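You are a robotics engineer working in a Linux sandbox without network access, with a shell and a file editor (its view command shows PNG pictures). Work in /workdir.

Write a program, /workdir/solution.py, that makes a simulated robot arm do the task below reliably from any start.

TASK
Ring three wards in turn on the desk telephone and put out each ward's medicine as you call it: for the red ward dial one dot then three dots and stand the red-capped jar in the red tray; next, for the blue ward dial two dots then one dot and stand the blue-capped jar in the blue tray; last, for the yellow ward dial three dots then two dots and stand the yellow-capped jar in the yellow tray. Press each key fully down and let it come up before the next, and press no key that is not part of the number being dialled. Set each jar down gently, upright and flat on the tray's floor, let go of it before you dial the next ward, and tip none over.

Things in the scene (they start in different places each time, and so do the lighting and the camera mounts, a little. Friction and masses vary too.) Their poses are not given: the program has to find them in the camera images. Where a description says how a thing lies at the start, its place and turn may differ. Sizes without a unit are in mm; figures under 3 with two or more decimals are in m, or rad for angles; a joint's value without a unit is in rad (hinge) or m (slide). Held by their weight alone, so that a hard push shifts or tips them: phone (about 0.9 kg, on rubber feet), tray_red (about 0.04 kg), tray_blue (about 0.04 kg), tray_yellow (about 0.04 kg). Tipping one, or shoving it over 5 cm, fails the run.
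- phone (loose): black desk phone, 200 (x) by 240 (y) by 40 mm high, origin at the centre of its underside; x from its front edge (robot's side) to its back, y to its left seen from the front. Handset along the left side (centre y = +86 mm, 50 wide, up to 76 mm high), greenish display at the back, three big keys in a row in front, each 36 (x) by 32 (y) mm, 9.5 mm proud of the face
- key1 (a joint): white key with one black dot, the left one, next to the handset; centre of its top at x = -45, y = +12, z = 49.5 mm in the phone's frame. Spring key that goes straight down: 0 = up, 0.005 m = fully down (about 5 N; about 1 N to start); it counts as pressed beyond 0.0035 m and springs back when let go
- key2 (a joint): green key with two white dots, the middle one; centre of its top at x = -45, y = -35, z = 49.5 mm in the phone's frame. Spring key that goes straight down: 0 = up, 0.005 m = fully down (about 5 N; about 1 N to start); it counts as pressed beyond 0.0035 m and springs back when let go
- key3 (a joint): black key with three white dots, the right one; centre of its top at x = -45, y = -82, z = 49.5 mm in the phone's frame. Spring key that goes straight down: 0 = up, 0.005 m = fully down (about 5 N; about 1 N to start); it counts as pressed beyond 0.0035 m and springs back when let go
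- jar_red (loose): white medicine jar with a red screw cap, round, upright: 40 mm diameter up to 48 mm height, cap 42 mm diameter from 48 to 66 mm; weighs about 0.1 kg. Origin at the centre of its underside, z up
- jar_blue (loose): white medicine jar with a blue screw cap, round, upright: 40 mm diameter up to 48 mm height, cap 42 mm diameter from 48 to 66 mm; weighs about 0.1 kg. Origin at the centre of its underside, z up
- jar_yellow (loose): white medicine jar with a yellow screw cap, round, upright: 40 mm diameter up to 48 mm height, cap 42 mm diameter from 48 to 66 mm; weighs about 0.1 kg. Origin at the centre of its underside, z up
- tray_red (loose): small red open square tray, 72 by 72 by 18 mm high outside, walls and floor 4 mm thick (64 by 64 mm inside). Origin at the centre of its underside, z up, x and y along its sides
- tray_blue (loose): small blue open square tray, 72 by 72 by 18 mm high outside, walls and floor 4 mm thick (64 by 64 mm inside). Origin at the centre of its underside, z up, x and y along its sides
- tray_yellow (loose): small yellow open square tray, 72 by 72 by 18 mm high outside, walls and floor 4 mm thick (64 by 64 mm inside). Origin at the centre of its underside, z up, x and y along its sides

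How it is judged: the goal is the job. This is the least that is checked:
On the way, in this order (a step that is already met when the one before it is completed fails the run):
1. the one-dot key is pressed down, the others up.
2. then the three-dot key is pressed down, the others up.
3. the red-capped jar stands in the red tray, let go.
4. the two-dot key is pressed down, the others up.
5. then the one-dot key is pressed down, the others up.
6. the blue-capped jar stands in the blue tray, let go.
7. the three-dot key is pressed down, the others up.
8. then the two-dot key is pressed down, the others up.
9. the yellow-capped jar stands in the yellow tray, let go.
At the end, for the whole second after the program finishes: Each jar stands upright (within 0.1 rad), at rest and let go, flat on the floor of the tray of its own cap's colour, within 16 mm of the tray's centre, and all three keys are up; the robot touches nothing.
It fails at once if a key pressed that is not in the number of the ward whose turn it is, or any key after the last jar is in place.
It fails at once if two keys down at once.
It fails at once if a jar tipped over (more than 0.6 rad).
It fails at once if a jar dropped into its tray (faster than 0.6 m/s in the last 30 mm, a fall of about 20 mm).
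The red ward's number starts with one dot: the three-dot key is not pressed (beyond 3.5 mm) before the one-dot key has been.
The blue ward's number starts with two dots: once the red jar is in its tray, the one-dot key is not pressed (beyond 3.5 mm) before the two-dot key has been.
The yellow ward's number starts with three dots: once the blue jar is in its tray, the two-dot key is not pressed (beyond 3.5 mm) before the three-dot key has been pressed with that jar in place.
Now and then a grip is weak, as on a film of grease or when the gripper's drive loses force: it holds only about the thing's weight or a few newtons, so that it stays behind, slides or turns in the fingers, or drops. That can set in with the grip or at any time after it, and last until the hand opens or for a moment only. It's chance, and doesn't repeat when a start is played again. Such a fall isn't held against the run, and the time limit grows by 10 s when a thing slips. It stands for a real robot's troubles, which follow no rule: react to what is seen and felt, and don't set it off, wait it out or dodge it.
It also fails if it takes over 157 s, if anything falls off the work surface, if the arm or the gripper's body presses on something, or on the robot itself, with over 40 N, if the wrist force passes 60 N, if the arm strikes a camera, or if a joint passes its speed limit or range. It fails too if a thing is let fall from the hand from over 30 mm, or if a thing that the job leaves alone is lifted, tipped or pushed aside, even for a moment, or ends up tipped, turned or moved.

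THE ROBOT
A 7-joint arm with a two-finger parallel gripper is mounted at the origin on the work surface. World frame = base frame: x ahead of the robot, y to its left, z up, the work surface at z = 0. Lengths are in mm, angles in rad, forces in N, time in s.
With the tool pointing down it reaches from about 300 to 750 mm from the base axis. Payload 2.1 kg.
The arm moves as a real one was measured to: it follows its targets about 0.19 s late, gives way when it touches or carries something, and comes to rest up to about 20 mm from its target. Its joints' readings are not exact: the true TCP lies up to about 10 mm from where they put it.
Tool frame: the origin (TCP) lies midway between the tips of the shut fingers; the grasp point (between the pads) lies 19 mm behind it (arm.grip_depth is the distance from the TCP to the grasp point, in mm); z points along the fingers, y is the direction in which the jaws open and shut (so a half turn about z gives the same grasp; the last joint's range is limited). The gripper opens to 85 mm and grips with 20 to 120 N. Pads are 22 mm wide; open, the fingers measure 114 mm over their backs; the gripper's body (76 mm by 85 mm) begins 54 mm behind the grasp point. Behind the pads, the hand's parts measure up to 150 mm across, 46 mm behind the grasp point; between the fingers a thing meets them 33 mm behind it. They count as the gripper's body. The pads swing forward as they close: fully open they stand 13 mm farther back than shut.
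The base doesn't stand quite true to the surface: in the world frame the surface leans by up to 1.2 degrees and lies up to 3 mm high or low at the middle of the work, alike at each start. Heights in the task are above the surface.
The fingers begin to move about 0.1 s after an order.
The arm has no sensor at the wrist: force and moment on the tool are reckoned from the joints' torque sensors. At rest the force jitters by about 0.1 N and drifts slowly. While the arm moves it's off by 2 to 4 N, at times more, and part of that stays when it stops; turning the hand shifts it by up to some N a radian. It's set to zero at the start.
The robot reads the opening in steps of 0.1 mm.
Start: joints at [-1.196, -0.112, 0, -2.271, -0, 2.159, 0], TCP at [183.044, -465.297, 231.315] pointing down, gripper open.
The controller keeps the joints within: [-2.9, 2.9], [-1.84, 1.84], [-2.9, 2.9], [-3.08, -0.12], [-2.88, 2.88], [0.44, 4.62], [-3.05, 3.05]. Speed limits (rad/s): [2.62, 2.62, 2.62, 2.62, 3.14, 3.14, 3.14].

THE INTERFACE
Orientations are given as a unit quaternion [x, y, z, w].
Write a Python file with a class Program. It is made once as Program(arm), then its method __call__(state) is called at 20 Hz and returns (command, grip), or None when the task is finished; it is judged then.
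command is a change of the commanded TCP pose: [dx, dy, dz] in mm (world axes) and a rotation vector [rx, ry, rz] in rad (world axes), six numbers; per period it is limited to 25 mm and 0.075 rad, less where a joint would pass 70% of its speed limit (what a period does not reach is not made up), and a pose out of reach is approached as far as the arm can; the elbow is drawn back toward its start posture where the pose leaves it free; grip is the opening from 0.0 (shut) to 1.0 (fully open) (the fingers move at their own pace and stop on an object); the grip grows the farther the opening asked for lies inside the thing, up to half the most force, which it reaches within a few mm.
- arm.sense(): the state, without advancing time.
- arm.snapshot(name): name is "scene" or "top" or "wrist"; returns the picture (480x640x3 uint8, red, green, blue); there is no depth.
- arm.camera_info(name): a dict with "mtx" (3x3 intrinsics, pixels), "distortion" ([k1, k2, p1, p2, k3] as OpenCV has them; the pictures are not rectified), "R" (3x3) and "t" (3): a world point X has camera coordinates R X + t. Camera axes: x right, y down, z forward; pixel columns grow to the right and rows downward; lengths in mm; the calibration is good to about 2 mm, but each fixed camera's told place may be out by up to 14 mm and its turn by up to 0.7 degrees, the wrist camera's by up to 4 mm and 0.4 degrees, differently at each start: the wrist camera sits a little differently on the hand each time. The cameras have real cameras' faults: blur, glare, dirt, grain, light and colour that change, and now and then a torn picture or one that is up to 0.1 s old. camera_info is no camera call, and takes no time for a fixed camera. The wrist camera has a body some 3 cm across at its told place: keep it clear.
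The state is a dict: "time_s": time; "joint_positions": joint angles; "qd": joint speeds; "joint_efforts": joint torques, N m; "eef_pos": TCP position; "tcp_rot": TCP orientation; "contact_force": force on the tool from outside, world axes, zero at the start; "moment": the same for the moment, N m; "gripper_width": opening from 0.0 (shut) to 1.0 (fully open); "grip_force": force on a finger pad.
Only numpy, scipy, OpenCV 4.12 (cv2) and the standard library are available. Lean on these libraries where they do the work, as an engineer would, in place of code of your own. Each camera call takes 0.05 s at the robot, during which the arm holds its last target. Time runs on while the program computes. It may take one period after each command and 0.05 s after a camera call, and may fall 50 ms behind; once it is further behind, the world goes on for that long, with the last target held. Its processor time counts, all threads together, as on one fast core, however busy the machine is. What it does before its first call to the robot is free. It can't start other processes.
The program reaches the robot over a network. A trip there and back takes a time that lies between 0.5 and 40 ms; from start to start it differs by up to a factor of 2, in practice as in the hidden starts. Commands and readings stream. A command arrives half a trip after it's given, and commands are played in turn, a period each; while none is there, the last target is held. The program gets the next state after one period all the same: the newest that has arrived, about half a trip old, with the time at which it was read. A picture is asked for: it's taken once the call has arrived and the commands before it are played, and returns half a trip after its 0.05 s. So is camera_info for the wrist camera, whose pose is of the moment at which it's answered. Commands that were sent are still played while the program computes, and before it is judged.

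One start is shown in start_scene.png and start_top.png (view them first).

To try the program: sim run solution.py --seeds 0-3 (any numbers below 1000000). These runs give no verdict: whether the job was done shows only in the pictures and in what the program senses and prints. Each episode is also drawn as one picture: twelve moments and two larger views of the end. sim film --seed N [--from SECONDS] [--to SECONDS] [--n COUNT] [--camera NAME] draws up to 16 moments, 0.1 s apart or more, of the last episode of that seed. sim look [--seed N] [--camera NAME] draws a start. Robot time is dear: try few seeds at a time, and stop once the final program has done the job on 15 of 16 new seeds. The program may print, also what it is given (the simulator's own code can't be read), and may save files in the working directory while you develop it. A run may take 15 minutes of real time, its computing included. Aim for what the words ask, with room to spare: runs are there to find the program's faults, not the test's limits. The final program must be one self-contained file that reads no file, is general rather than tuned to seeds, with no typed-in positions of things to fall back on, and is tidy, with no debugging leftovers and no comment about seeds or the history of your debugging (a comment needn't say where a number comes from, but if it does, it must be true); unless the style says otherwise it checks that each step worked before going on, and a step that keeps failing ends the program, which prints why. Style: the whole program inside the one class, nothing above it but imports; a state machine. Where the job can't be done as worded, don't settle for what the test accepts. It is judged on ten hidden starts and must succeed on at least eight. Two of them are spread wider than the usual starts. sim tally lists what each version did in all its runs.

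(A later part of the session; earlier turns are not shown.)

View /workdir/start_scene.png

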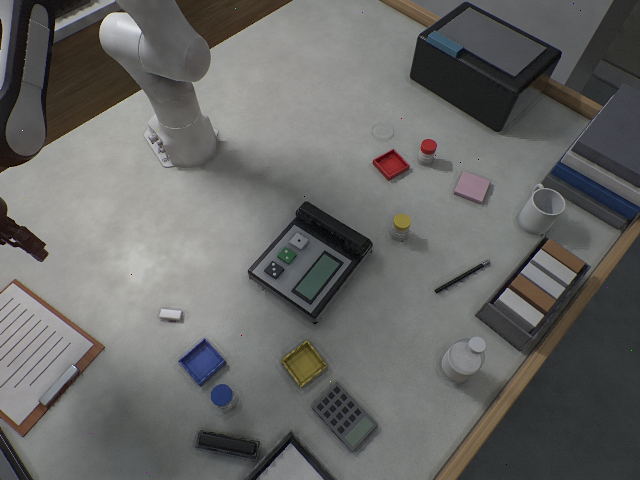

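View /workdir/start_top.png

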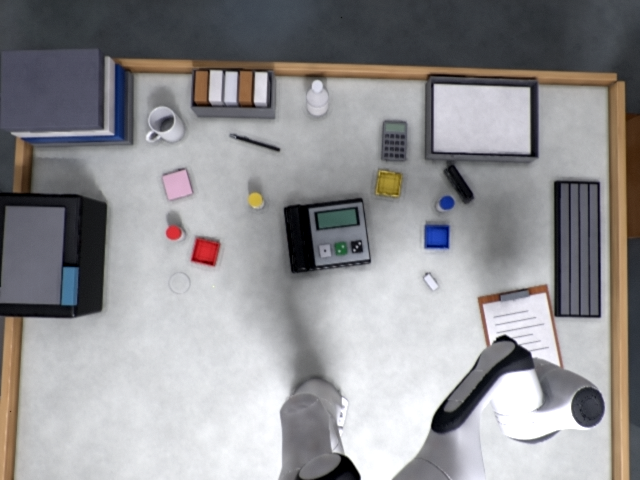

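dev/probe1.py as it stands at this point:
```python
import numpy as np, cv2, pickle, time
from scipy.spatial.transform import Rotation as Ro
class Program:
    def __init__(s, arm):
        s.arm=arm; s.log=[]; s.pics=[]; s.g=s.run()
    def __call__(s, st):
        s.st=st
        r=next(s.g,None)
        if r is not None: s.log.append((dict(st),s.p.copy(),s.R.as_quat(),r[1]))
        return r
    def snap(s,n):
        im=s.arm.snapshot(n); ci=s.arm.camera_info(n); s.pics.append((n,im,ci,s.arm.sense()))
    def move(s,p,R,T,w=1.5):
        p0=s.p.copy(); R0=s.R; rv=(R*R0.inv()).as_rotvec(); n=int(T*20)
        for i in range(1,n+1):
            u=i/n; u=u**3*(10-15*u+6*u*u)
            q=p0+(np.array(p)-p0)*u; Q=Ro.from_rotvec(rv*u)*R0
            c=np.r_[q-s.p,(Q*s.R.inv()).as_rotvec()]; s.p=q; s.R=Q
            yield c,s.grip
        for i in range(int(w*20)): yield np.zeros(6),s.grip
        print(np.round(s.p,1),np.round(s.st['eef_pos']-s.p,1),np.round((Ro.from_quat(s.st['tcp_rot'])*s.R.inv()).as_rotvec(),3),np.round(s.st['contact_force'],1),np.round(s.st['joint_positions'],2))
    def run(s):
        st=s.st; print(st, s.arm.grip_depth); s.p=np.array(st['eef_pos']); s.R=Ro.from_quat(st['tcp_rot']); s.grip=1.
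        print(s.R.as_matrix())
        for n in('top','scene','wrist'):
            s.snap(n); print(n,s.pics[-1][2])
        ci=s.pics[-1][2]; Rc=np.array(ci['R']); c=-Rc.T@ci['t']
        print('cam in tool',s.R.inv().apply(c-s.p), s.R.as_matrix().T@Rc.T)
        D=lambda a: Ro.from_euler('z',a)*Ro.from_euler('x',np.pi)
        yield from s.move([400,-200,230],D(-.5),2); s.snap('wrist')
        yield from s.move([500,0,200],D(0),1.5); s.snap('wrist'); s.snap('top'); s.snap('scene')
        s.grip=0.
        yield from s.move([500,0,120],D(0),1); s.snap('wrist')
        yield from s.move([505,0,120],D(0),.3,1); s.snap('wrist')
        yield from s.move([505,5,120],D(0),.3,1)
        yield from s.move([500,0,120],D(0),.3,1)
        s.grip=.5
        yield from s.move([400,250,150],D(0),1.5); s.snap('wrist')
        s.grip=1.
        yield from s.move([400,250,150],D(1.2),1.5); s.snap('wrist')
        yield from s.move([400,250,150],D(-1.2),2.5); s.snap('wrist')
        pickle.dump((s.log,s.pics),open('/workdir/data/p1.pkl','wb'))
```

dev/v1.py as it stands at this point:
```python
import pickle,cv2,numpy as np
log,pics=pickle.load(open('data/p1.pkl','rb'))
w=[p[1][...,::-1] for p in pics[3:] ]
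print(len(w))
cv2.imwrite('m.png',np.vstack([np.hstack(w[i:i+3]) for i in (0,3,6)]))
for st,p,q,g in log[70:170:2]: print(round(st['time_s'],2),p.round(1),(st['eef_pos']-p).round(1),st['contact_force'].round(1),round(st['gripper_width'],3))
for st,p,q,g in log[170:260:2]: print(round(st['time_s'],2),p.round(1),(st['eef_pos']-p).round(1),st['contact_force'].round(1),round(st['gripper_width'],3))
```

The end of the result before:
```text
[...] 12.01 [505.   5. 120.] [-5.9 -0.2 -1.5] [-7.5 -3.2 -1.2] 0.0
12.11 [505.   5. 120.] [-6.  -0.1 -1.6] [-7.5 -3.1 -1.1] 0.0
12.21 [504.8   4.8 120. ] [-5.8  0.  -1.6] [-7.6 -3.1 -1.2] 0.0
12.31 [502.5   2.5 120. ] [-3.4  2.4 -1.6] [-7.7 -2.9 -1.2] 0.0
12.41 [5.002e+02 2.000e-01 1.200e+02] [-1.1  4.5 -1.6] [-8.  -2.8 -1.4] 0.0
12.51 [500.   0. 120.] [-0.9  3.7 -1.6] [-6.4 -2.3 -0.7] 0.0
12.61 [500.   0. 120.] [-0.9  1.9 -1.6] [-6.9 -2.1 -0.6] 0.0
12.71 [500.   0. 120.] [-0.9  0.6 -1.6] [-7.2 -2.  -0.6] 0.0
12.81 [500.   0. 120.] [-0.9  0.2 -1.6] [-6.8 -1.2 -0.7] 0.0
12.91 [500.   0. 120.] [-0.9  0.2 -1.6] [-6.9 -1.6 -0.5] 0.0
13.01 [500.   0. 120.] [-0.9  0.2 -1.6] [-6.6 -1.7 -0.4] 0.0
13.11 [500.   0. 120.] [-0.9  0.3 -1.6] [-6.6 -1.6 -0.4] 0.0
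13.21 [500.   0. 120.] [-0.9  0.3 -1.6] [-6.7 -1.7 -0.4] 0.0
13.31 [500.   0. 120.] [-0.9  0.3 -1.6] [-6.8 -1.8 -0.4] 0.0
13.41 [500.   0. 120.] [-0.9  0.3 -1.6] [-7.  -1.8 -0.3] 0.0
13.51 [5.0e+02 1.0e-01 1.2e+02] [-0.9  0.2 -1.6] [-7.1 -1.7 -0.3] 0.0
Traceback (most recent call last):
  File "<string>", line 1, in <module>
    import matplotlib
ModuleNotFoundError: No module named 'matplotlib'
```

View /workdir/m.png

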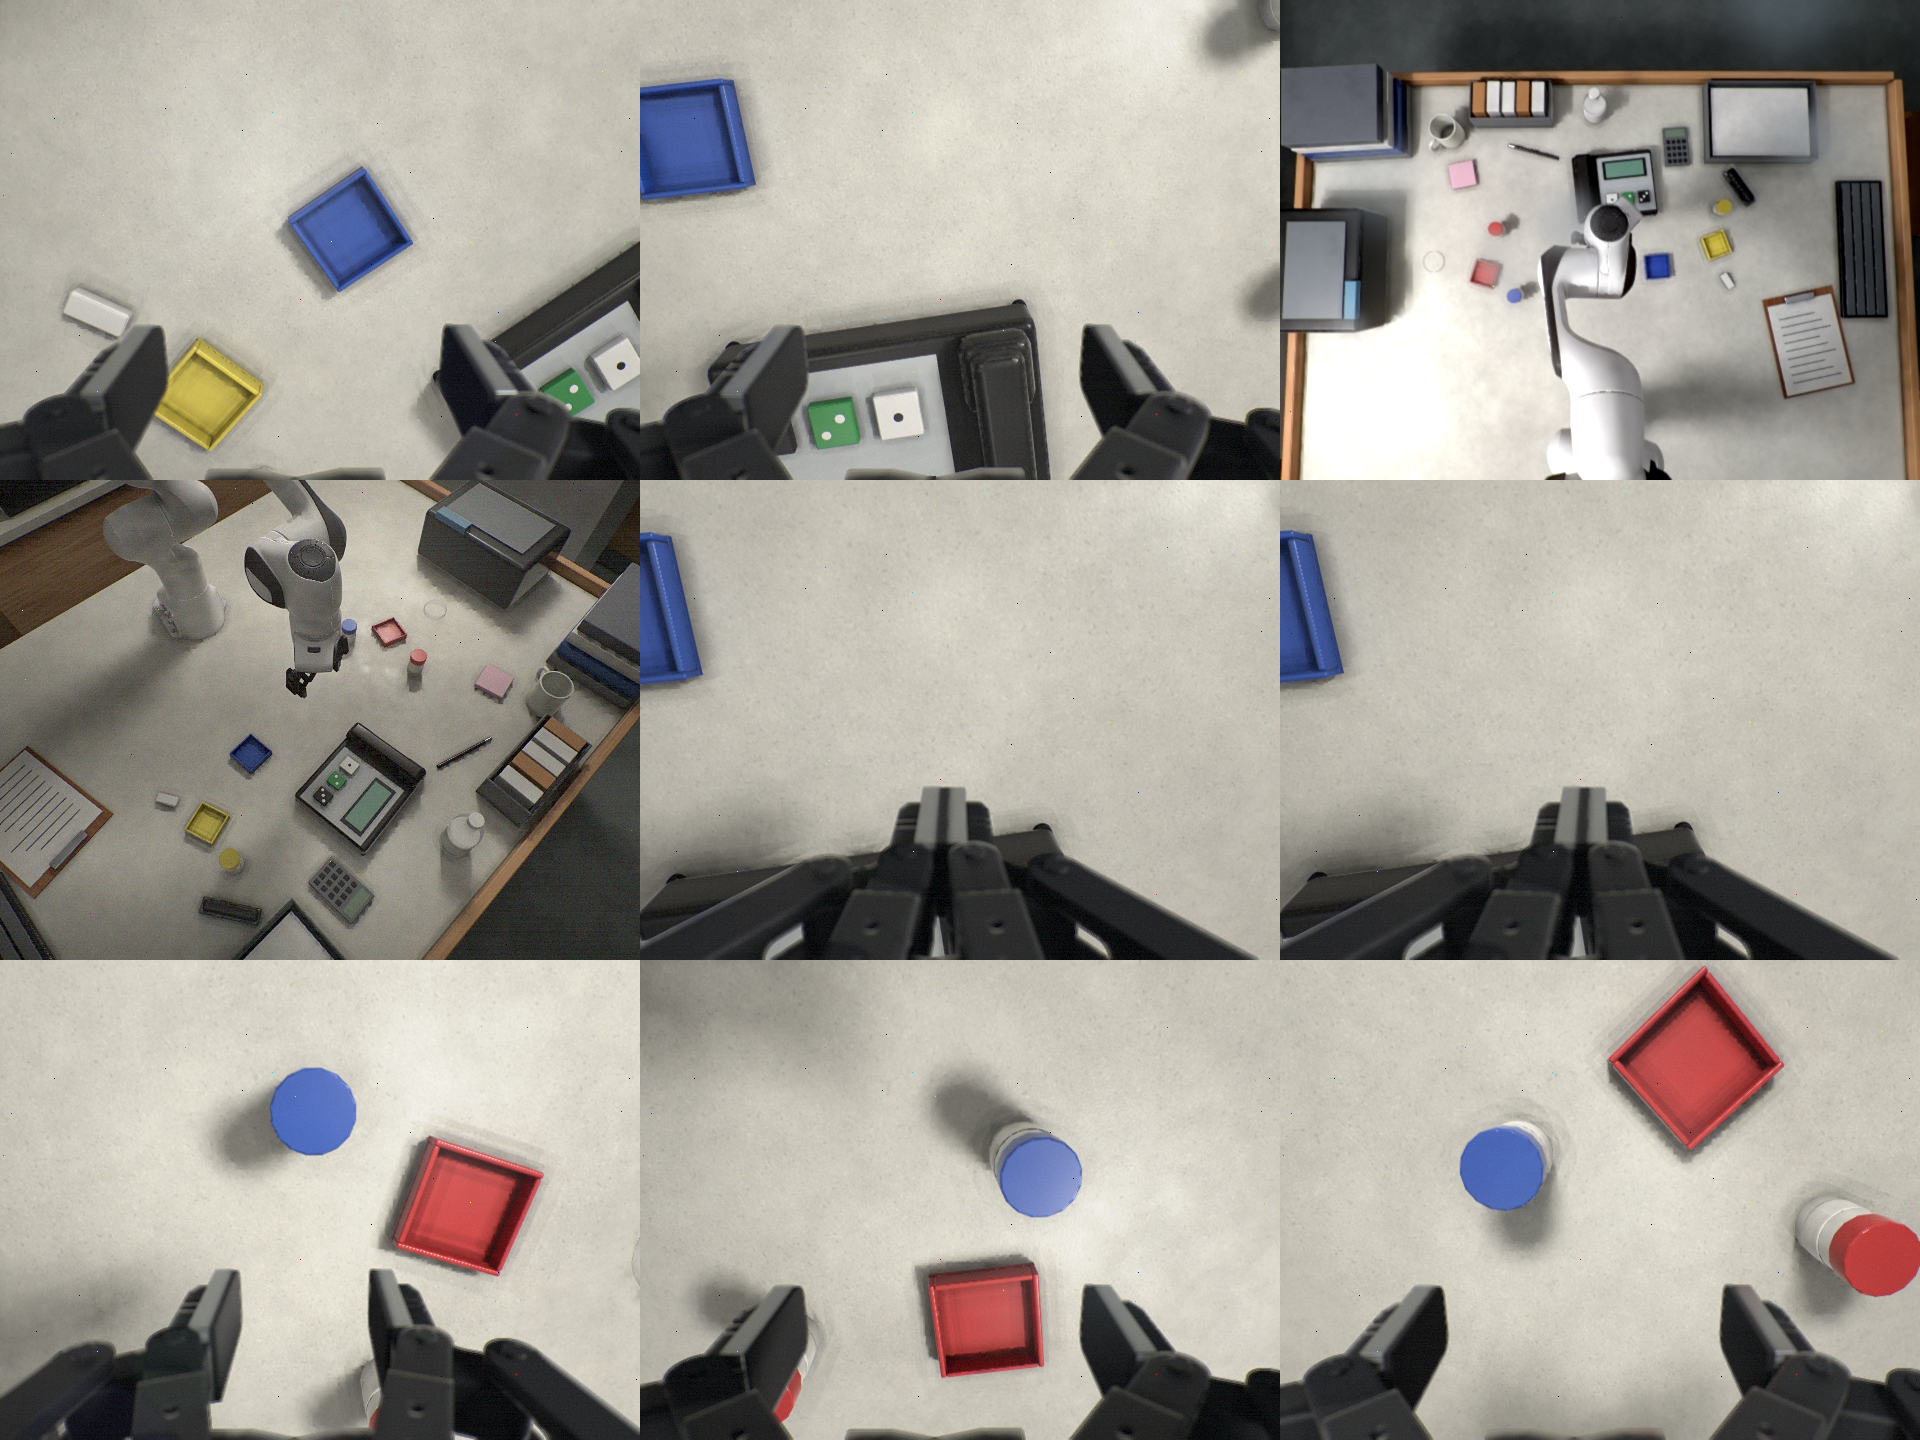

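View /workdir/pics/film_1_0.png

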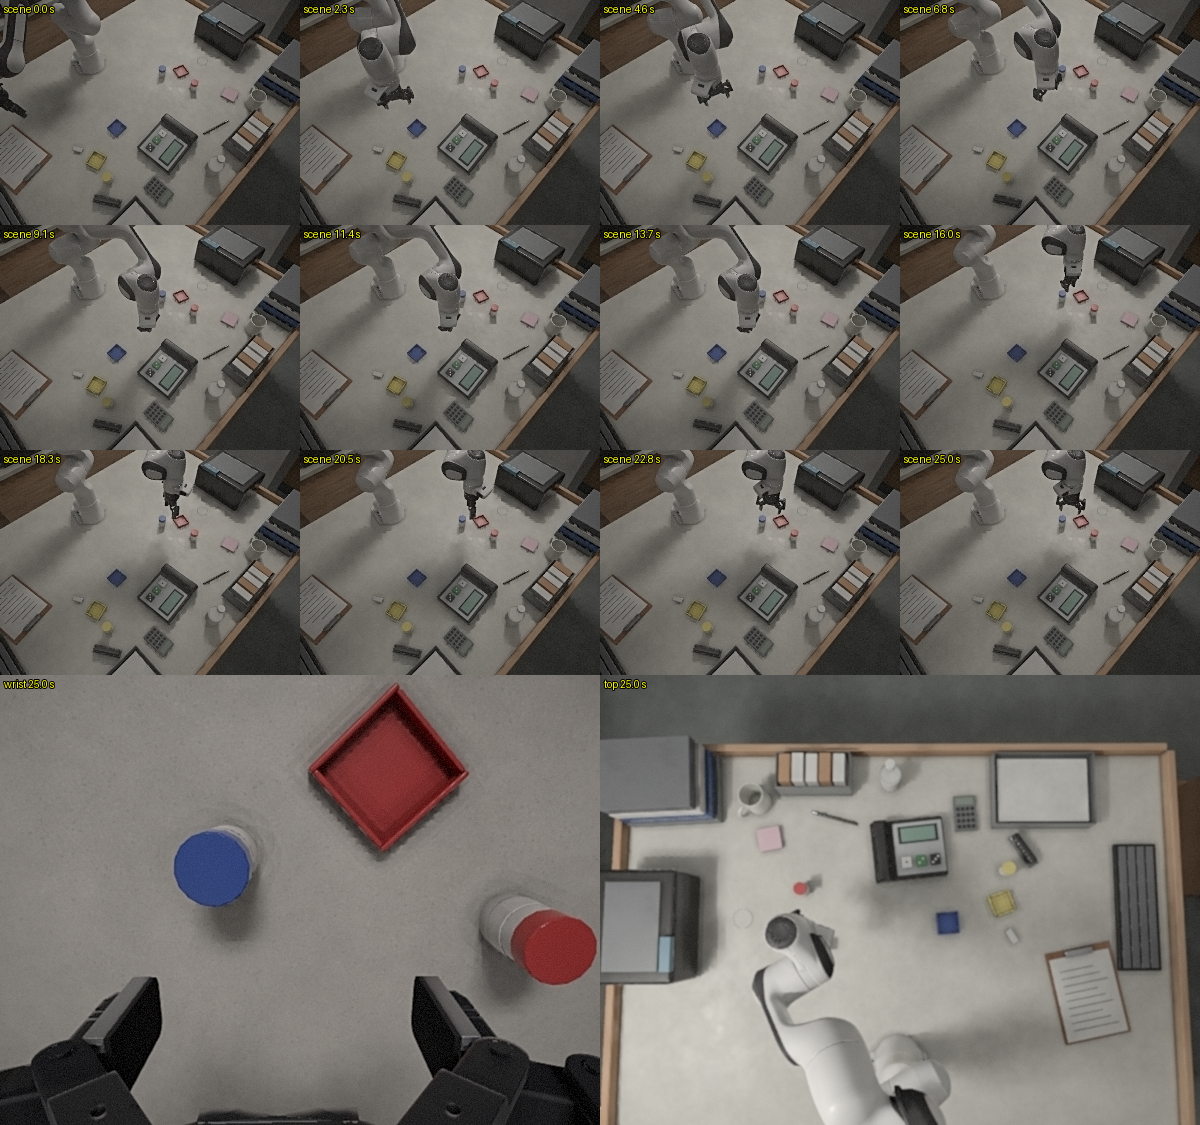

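```bash
cd /workdir; time (for s in $(seq 10 69); do f=$(sim look --seed $s --camera top | awk '{print $2}'); mv $f data/top_$s.png; done); python3 -c "
import cv2,numpy as np
ims=[cv2.imread(f'data/top_{i}.png')[70:350,110:510] for i in range(10,40)]
cv2.imwrite('m.png',np.vstack([np.hstack(ims[i:i+5]) for i in range(0,30,5)]))
"
```

View /workdir/m.png

```text

real	1m37.626s
user	0m1.262s
sys	0m0.282s
```

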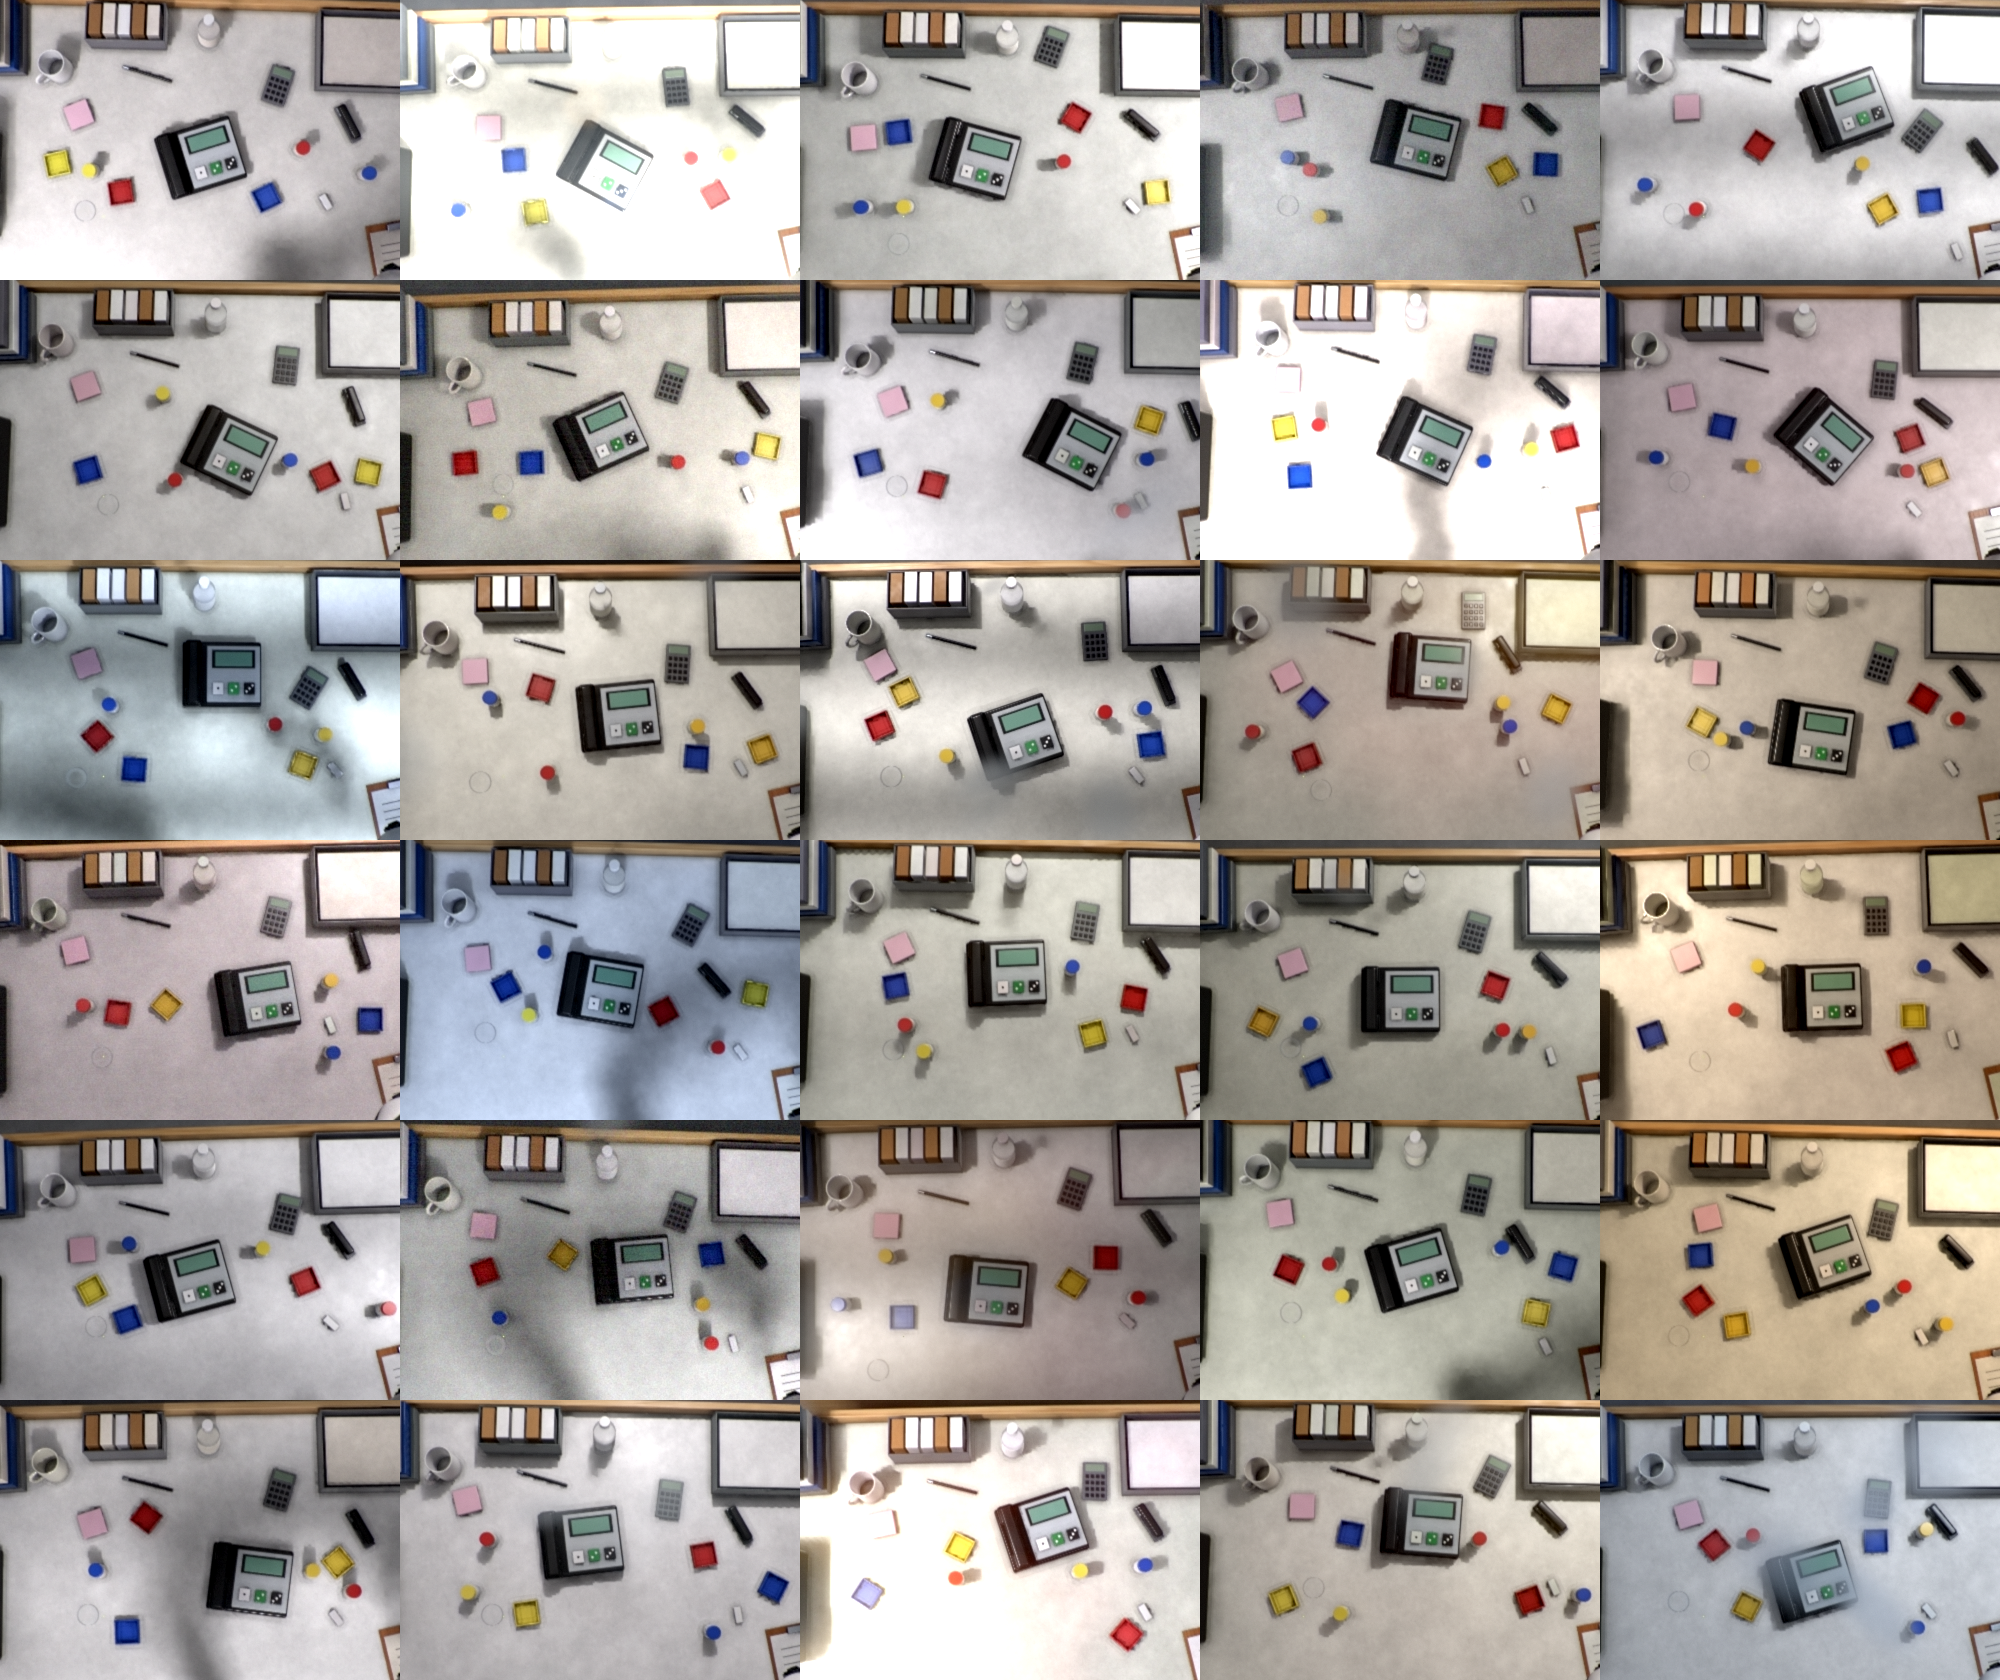

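```bash
cd /workdir; cat > dev/probe2.py <<'E'
import numpy as np, cv2, pickle, time, glob
from scipy.spatial.transform import Rotation as Ro
exec(open('/workdir/dev/probe1.py').read().replace('class Program','class Base'))
class Program(Base):
    def run(s):
        st=s.st; s.p=np.array(st['eef_pos']); s.R=Ro.from_quat(st['tcp_rot']); s.grip=1.
        for n in('top','scene','wrist'): s.snap(n)
        ci=s.pics[-1][2]; Rc=np.array(ci['R']); c=-Rc.T@ci['t']
        print('cam in tool',s.R.inv().apply(c-s.p), Ro.from_matrix(s.R.as_matrix().T@Rc.T).as_rotvec())
        D=lambda a: Ro.from_euler('z',a)*Ro.from_euler('x',np.pi)
        yield from s.move([480,-300,200],D(-.5),1.3,.6); s.snap('wrist')
        yield from s.move([570,-40,180],D(0),1.2,.6); s.snap('wrist')
        yield from s.move([480,300,200],D(.5),1.3,.6); s.snap('wrist')
        pickle.dump((s.log,s.pics),open('/workdir/data/p2_%d.pkl'%time.time_ns(),'wb'))
E
sim run dev/probe2.py --seeds 11,20,23,26,32,39 | grep -E "seed|cam in"; python3 -c "
import pickle,glob,cv2,numpy as np
rows=[]
for f in sorted(glob.glob('data/p2_*')):
    l,p=pickle.load(open(f,'rb')); rows.append(np.hstack([cv2.resize(q[1][...,::-1],(400,300),interpolation=cv2.INTER_AREA) for q in p[1:]]))
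cv2.imwrite('m.png',np.vstack(rows))"
```

View /workdir/m.png

```text
seed 11: ran (7.31 s)
    cam in tool [ -69.4046393    -7.4095969  -142.86827374] [-0.2195468   0.21991131 -1.56023435]
seed 20: ran (7.28 s)
    cam in tool [ -69.40426412   -7.41046594 -142.87068831] [-0.21953942  0.219921   -1.56021332]
seed 23: ran (7.35 s)
    cam in tool [ -69.40845904   -7.41066106 -142.86550349] [-0.21953992  0.2199104  -1.56023636]
seed 26: ran (7.33 s)
    cam in tool [ -69.41156985   -7.41867339 -142.86556549] [-0.21952509  0.21990574 -1.5602443 ]
seed 32: ran (7.35 s)
    cam in tool [ -69.41556304   -7.40601499 -142.87068998] [-0.21952795  0.21990909 -1.56022443]
seed 39: ran (7.31 s)
    cam in tool [ -69.40727746   -7.4040755  -142.86240803] [-0.21952481  0.21989733 -1.56021941]
seed 11 drawn, picture: /workdir/pics/film_7_11.png
seed 20 drawn, picture: /workdir/pics/film_7_20.png
seed 23 drawn, picture: /workdir/pics/film_7_23.png
seed 26 drawn, picture: /workdir/pics/film_7_26.png
seed 32 drawn, picture: /workdir/pics/film_7_32.png
seed 39 drawn, picture: /workdir/pics/film_7_39.png
```

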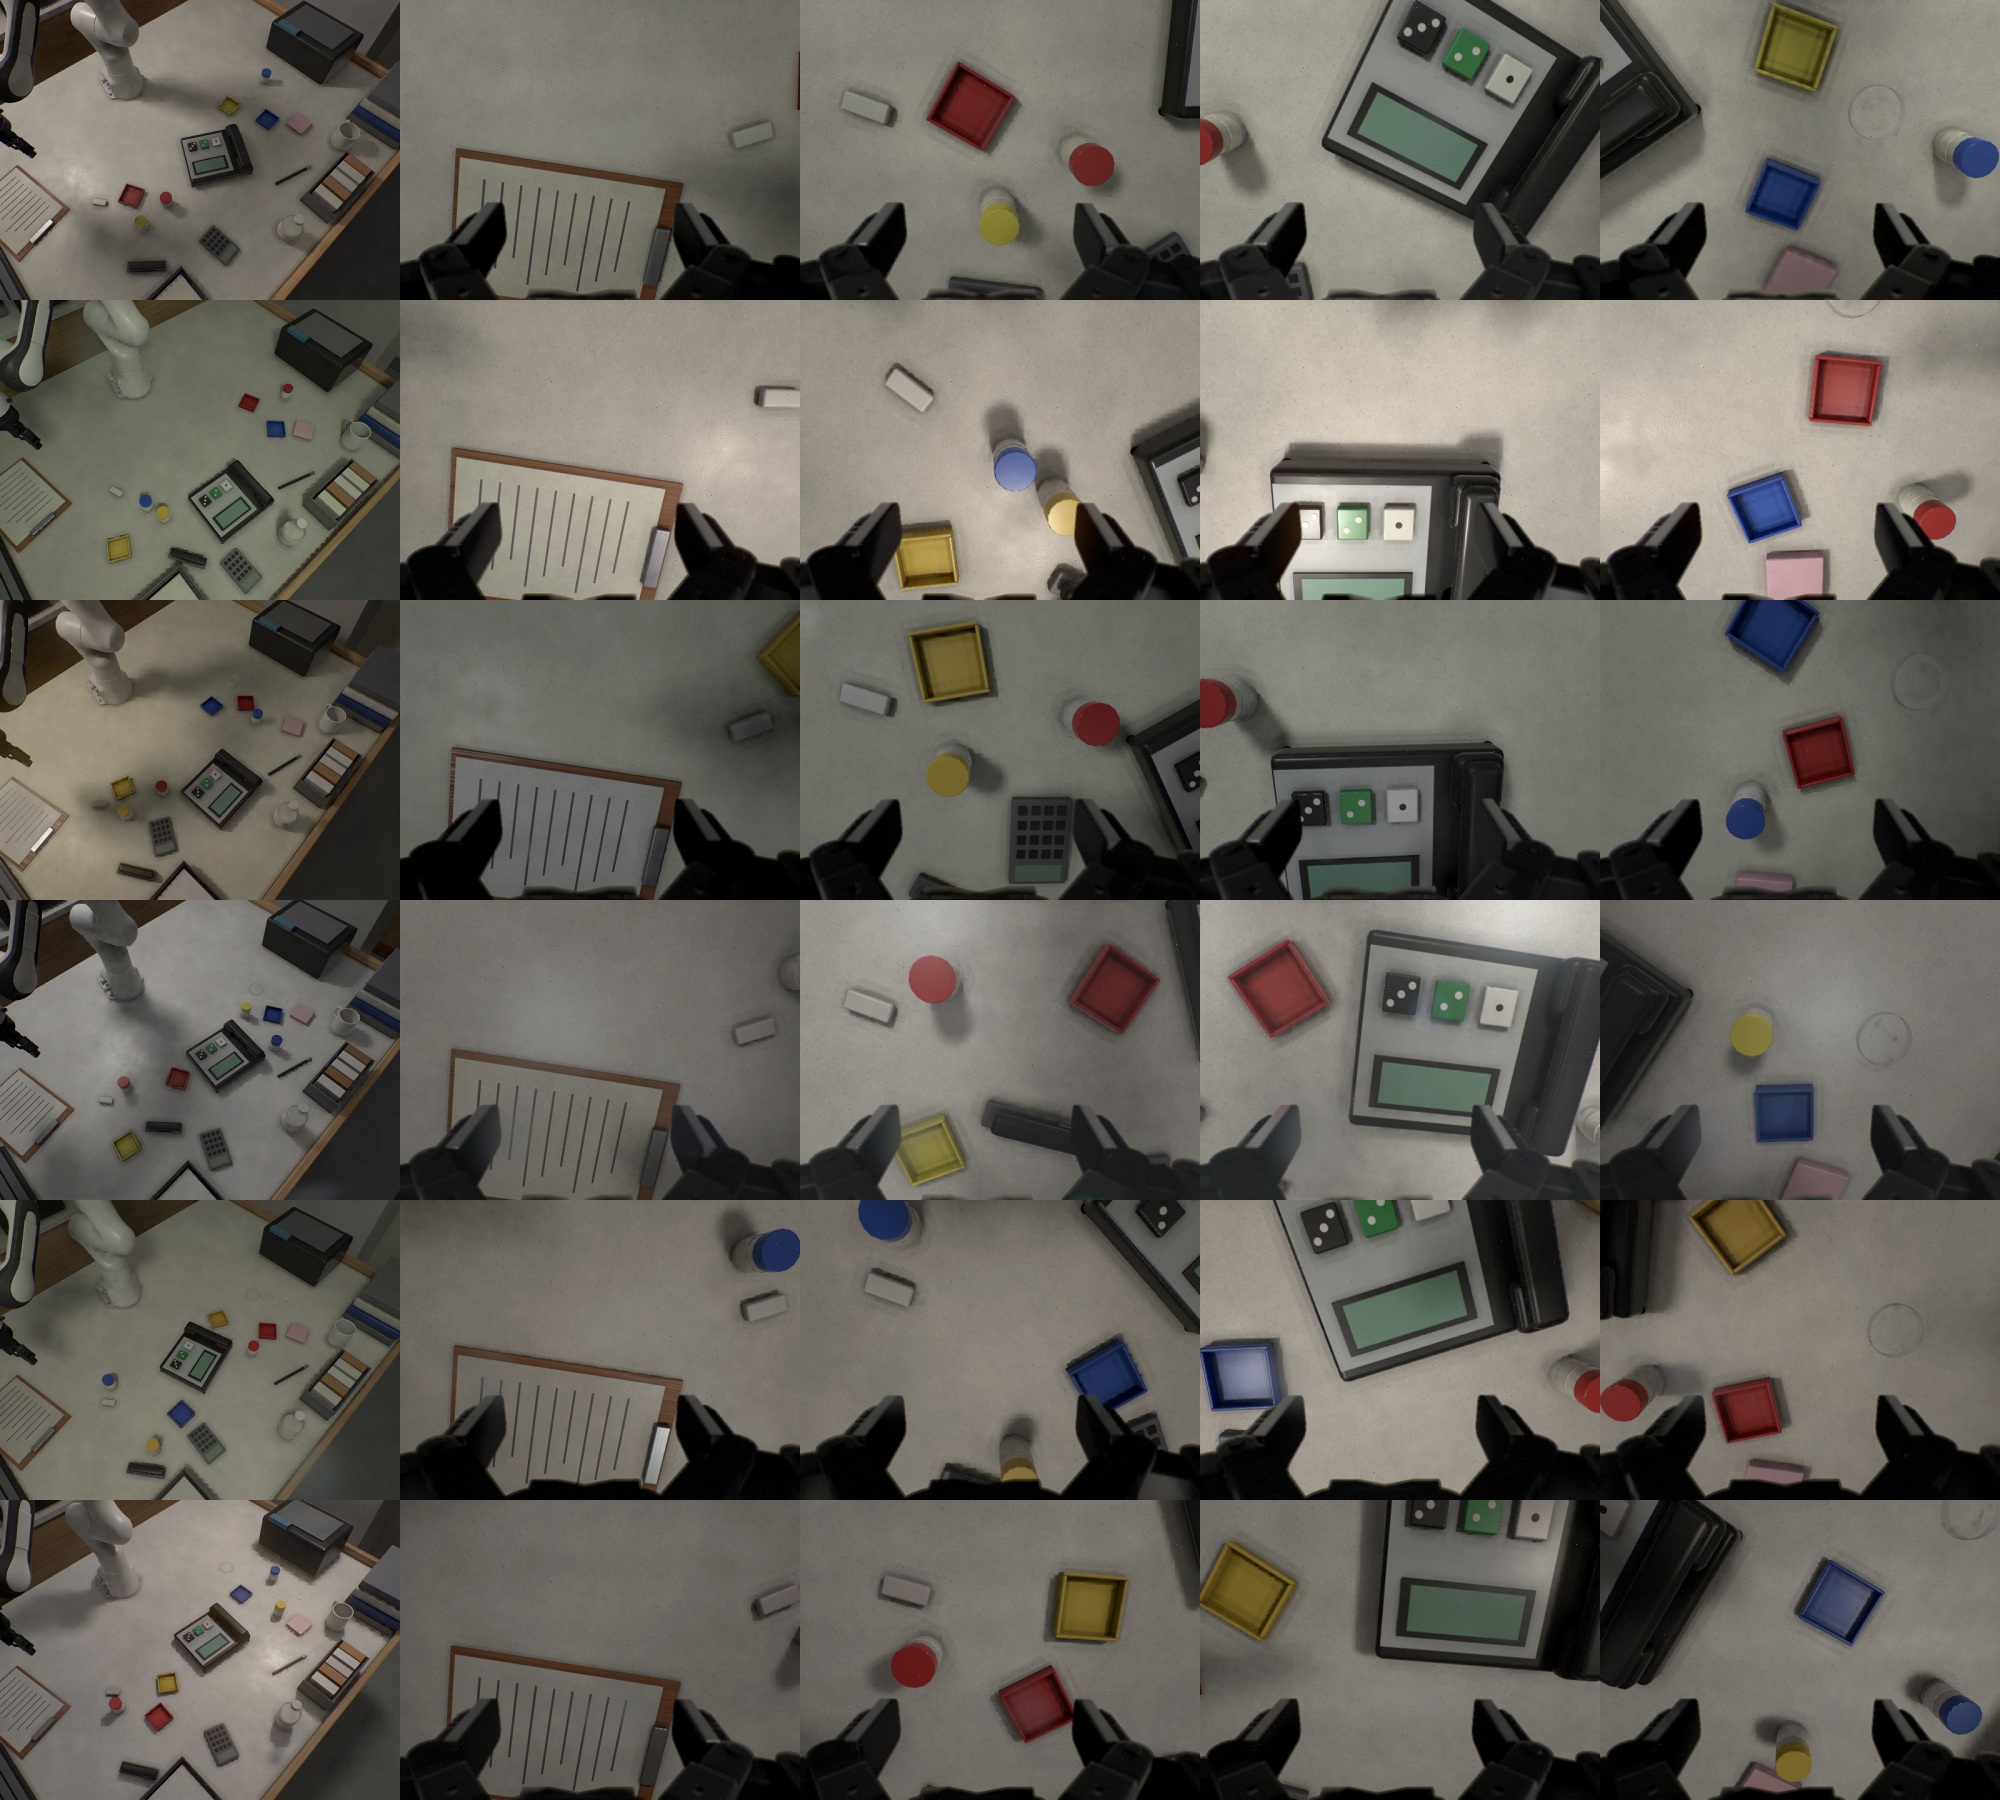

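```bash
cd /workdir; cat > dev/v2.py <<'E'
import pickle,glob,cv2,numpy as np
from scipy.optimize import least_squares
fs=sorted(glob.glob('data/p2_*'))
l,p=pickle.load(open(fs[3],'rb')); n,im,ci,st=p[4]
def proj(P): return cv2.projectPoints(np.array(P,float).reshape(-1,3),cv2.Rodrigues(ci['R'])[0],ci['t'],ci['mtx'],ci['distortion'])[0].reshape(-1,2)
g=cv2.GaussianBlur(cv2.cvtColor(im,cv2.COLOR_RGB2GRAY).astype(np.float32),(0,0),1)
def cen(u,v,s):
    w=g[v-10:v+11,u-10:u+11]*s; m=w>(w.max()+w.min())/2
    n,lab,_,c=cv2.connectedComponentsWithStats(m.astype(np.uint8)); print(m.sum()); return c[lab[10,10]]+[u-10,v-10]
a=cen(478,172,-1); b=cen(321,149,1)
def W(q,P):
    c,s=np.cos(q[2]),np.sin(q[2]); P=np.array(P,float); return np.c_[q[0]+c*P[:,0]-s*P[:,1],q[1]+s*P[:,0]+c*P[:,1],P[:,2]+q[3]]
r=least_squares(lambda q:(proj(W(q,[[-45,12,49.5],[-45,-82,49.5]]))-[a,b]).ravel(),[550,0,0,0]); print(r.x)
out=[]
for z in (49.5,40):
    X,Y=np.meshgrid(np.arange(120,-120,-1/3),np.arange(140,-140,-1/3),indexing='ij')
    uv=proj(W(r.x,np.c_[X.ravel(),Y.ravel(),np.full(X.size,z)])).reshape(*X.shape,2).astype(np.float32)
    o=cv2.remap(im[...,::-1].copy(),uv,None,cv2.INTER_LINEAR)
    for x in range(-100,101,20): cv2.putText(o,str(x),(0,(120-x)*3),0,.4,(0,0,255)); o[(120-x)*3,::6]=(0,0,255)
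    for y in range(-120,121,20): cv2.putText(o,str(y),((140-y)*3,12),0,.4,(0,0,255)); o[::6,(140-y)*3]=(0,0,255)
    out.append(o)
tips=[]
for f in fs+['data/p1.pkl']:
    l,p=pickle.load(open(f,'rb')); im=p[3][1][...,::-1]
    tips.append(cv2.resize(np.vstack([im[300:400,110:190],im[300:400,420:500]]),None,fx=3,fy=3))
cv2.imwrite('m.png',np.vstack([np.hstack(out),np.hstack(tips)]))
E
python3 dev/v2.py
```

View /workdir/m.png

```text
103
122
[ 5.71651814e+02  4.65228240e+01 -1.42264922e-01 -8.36968641e-01]
```

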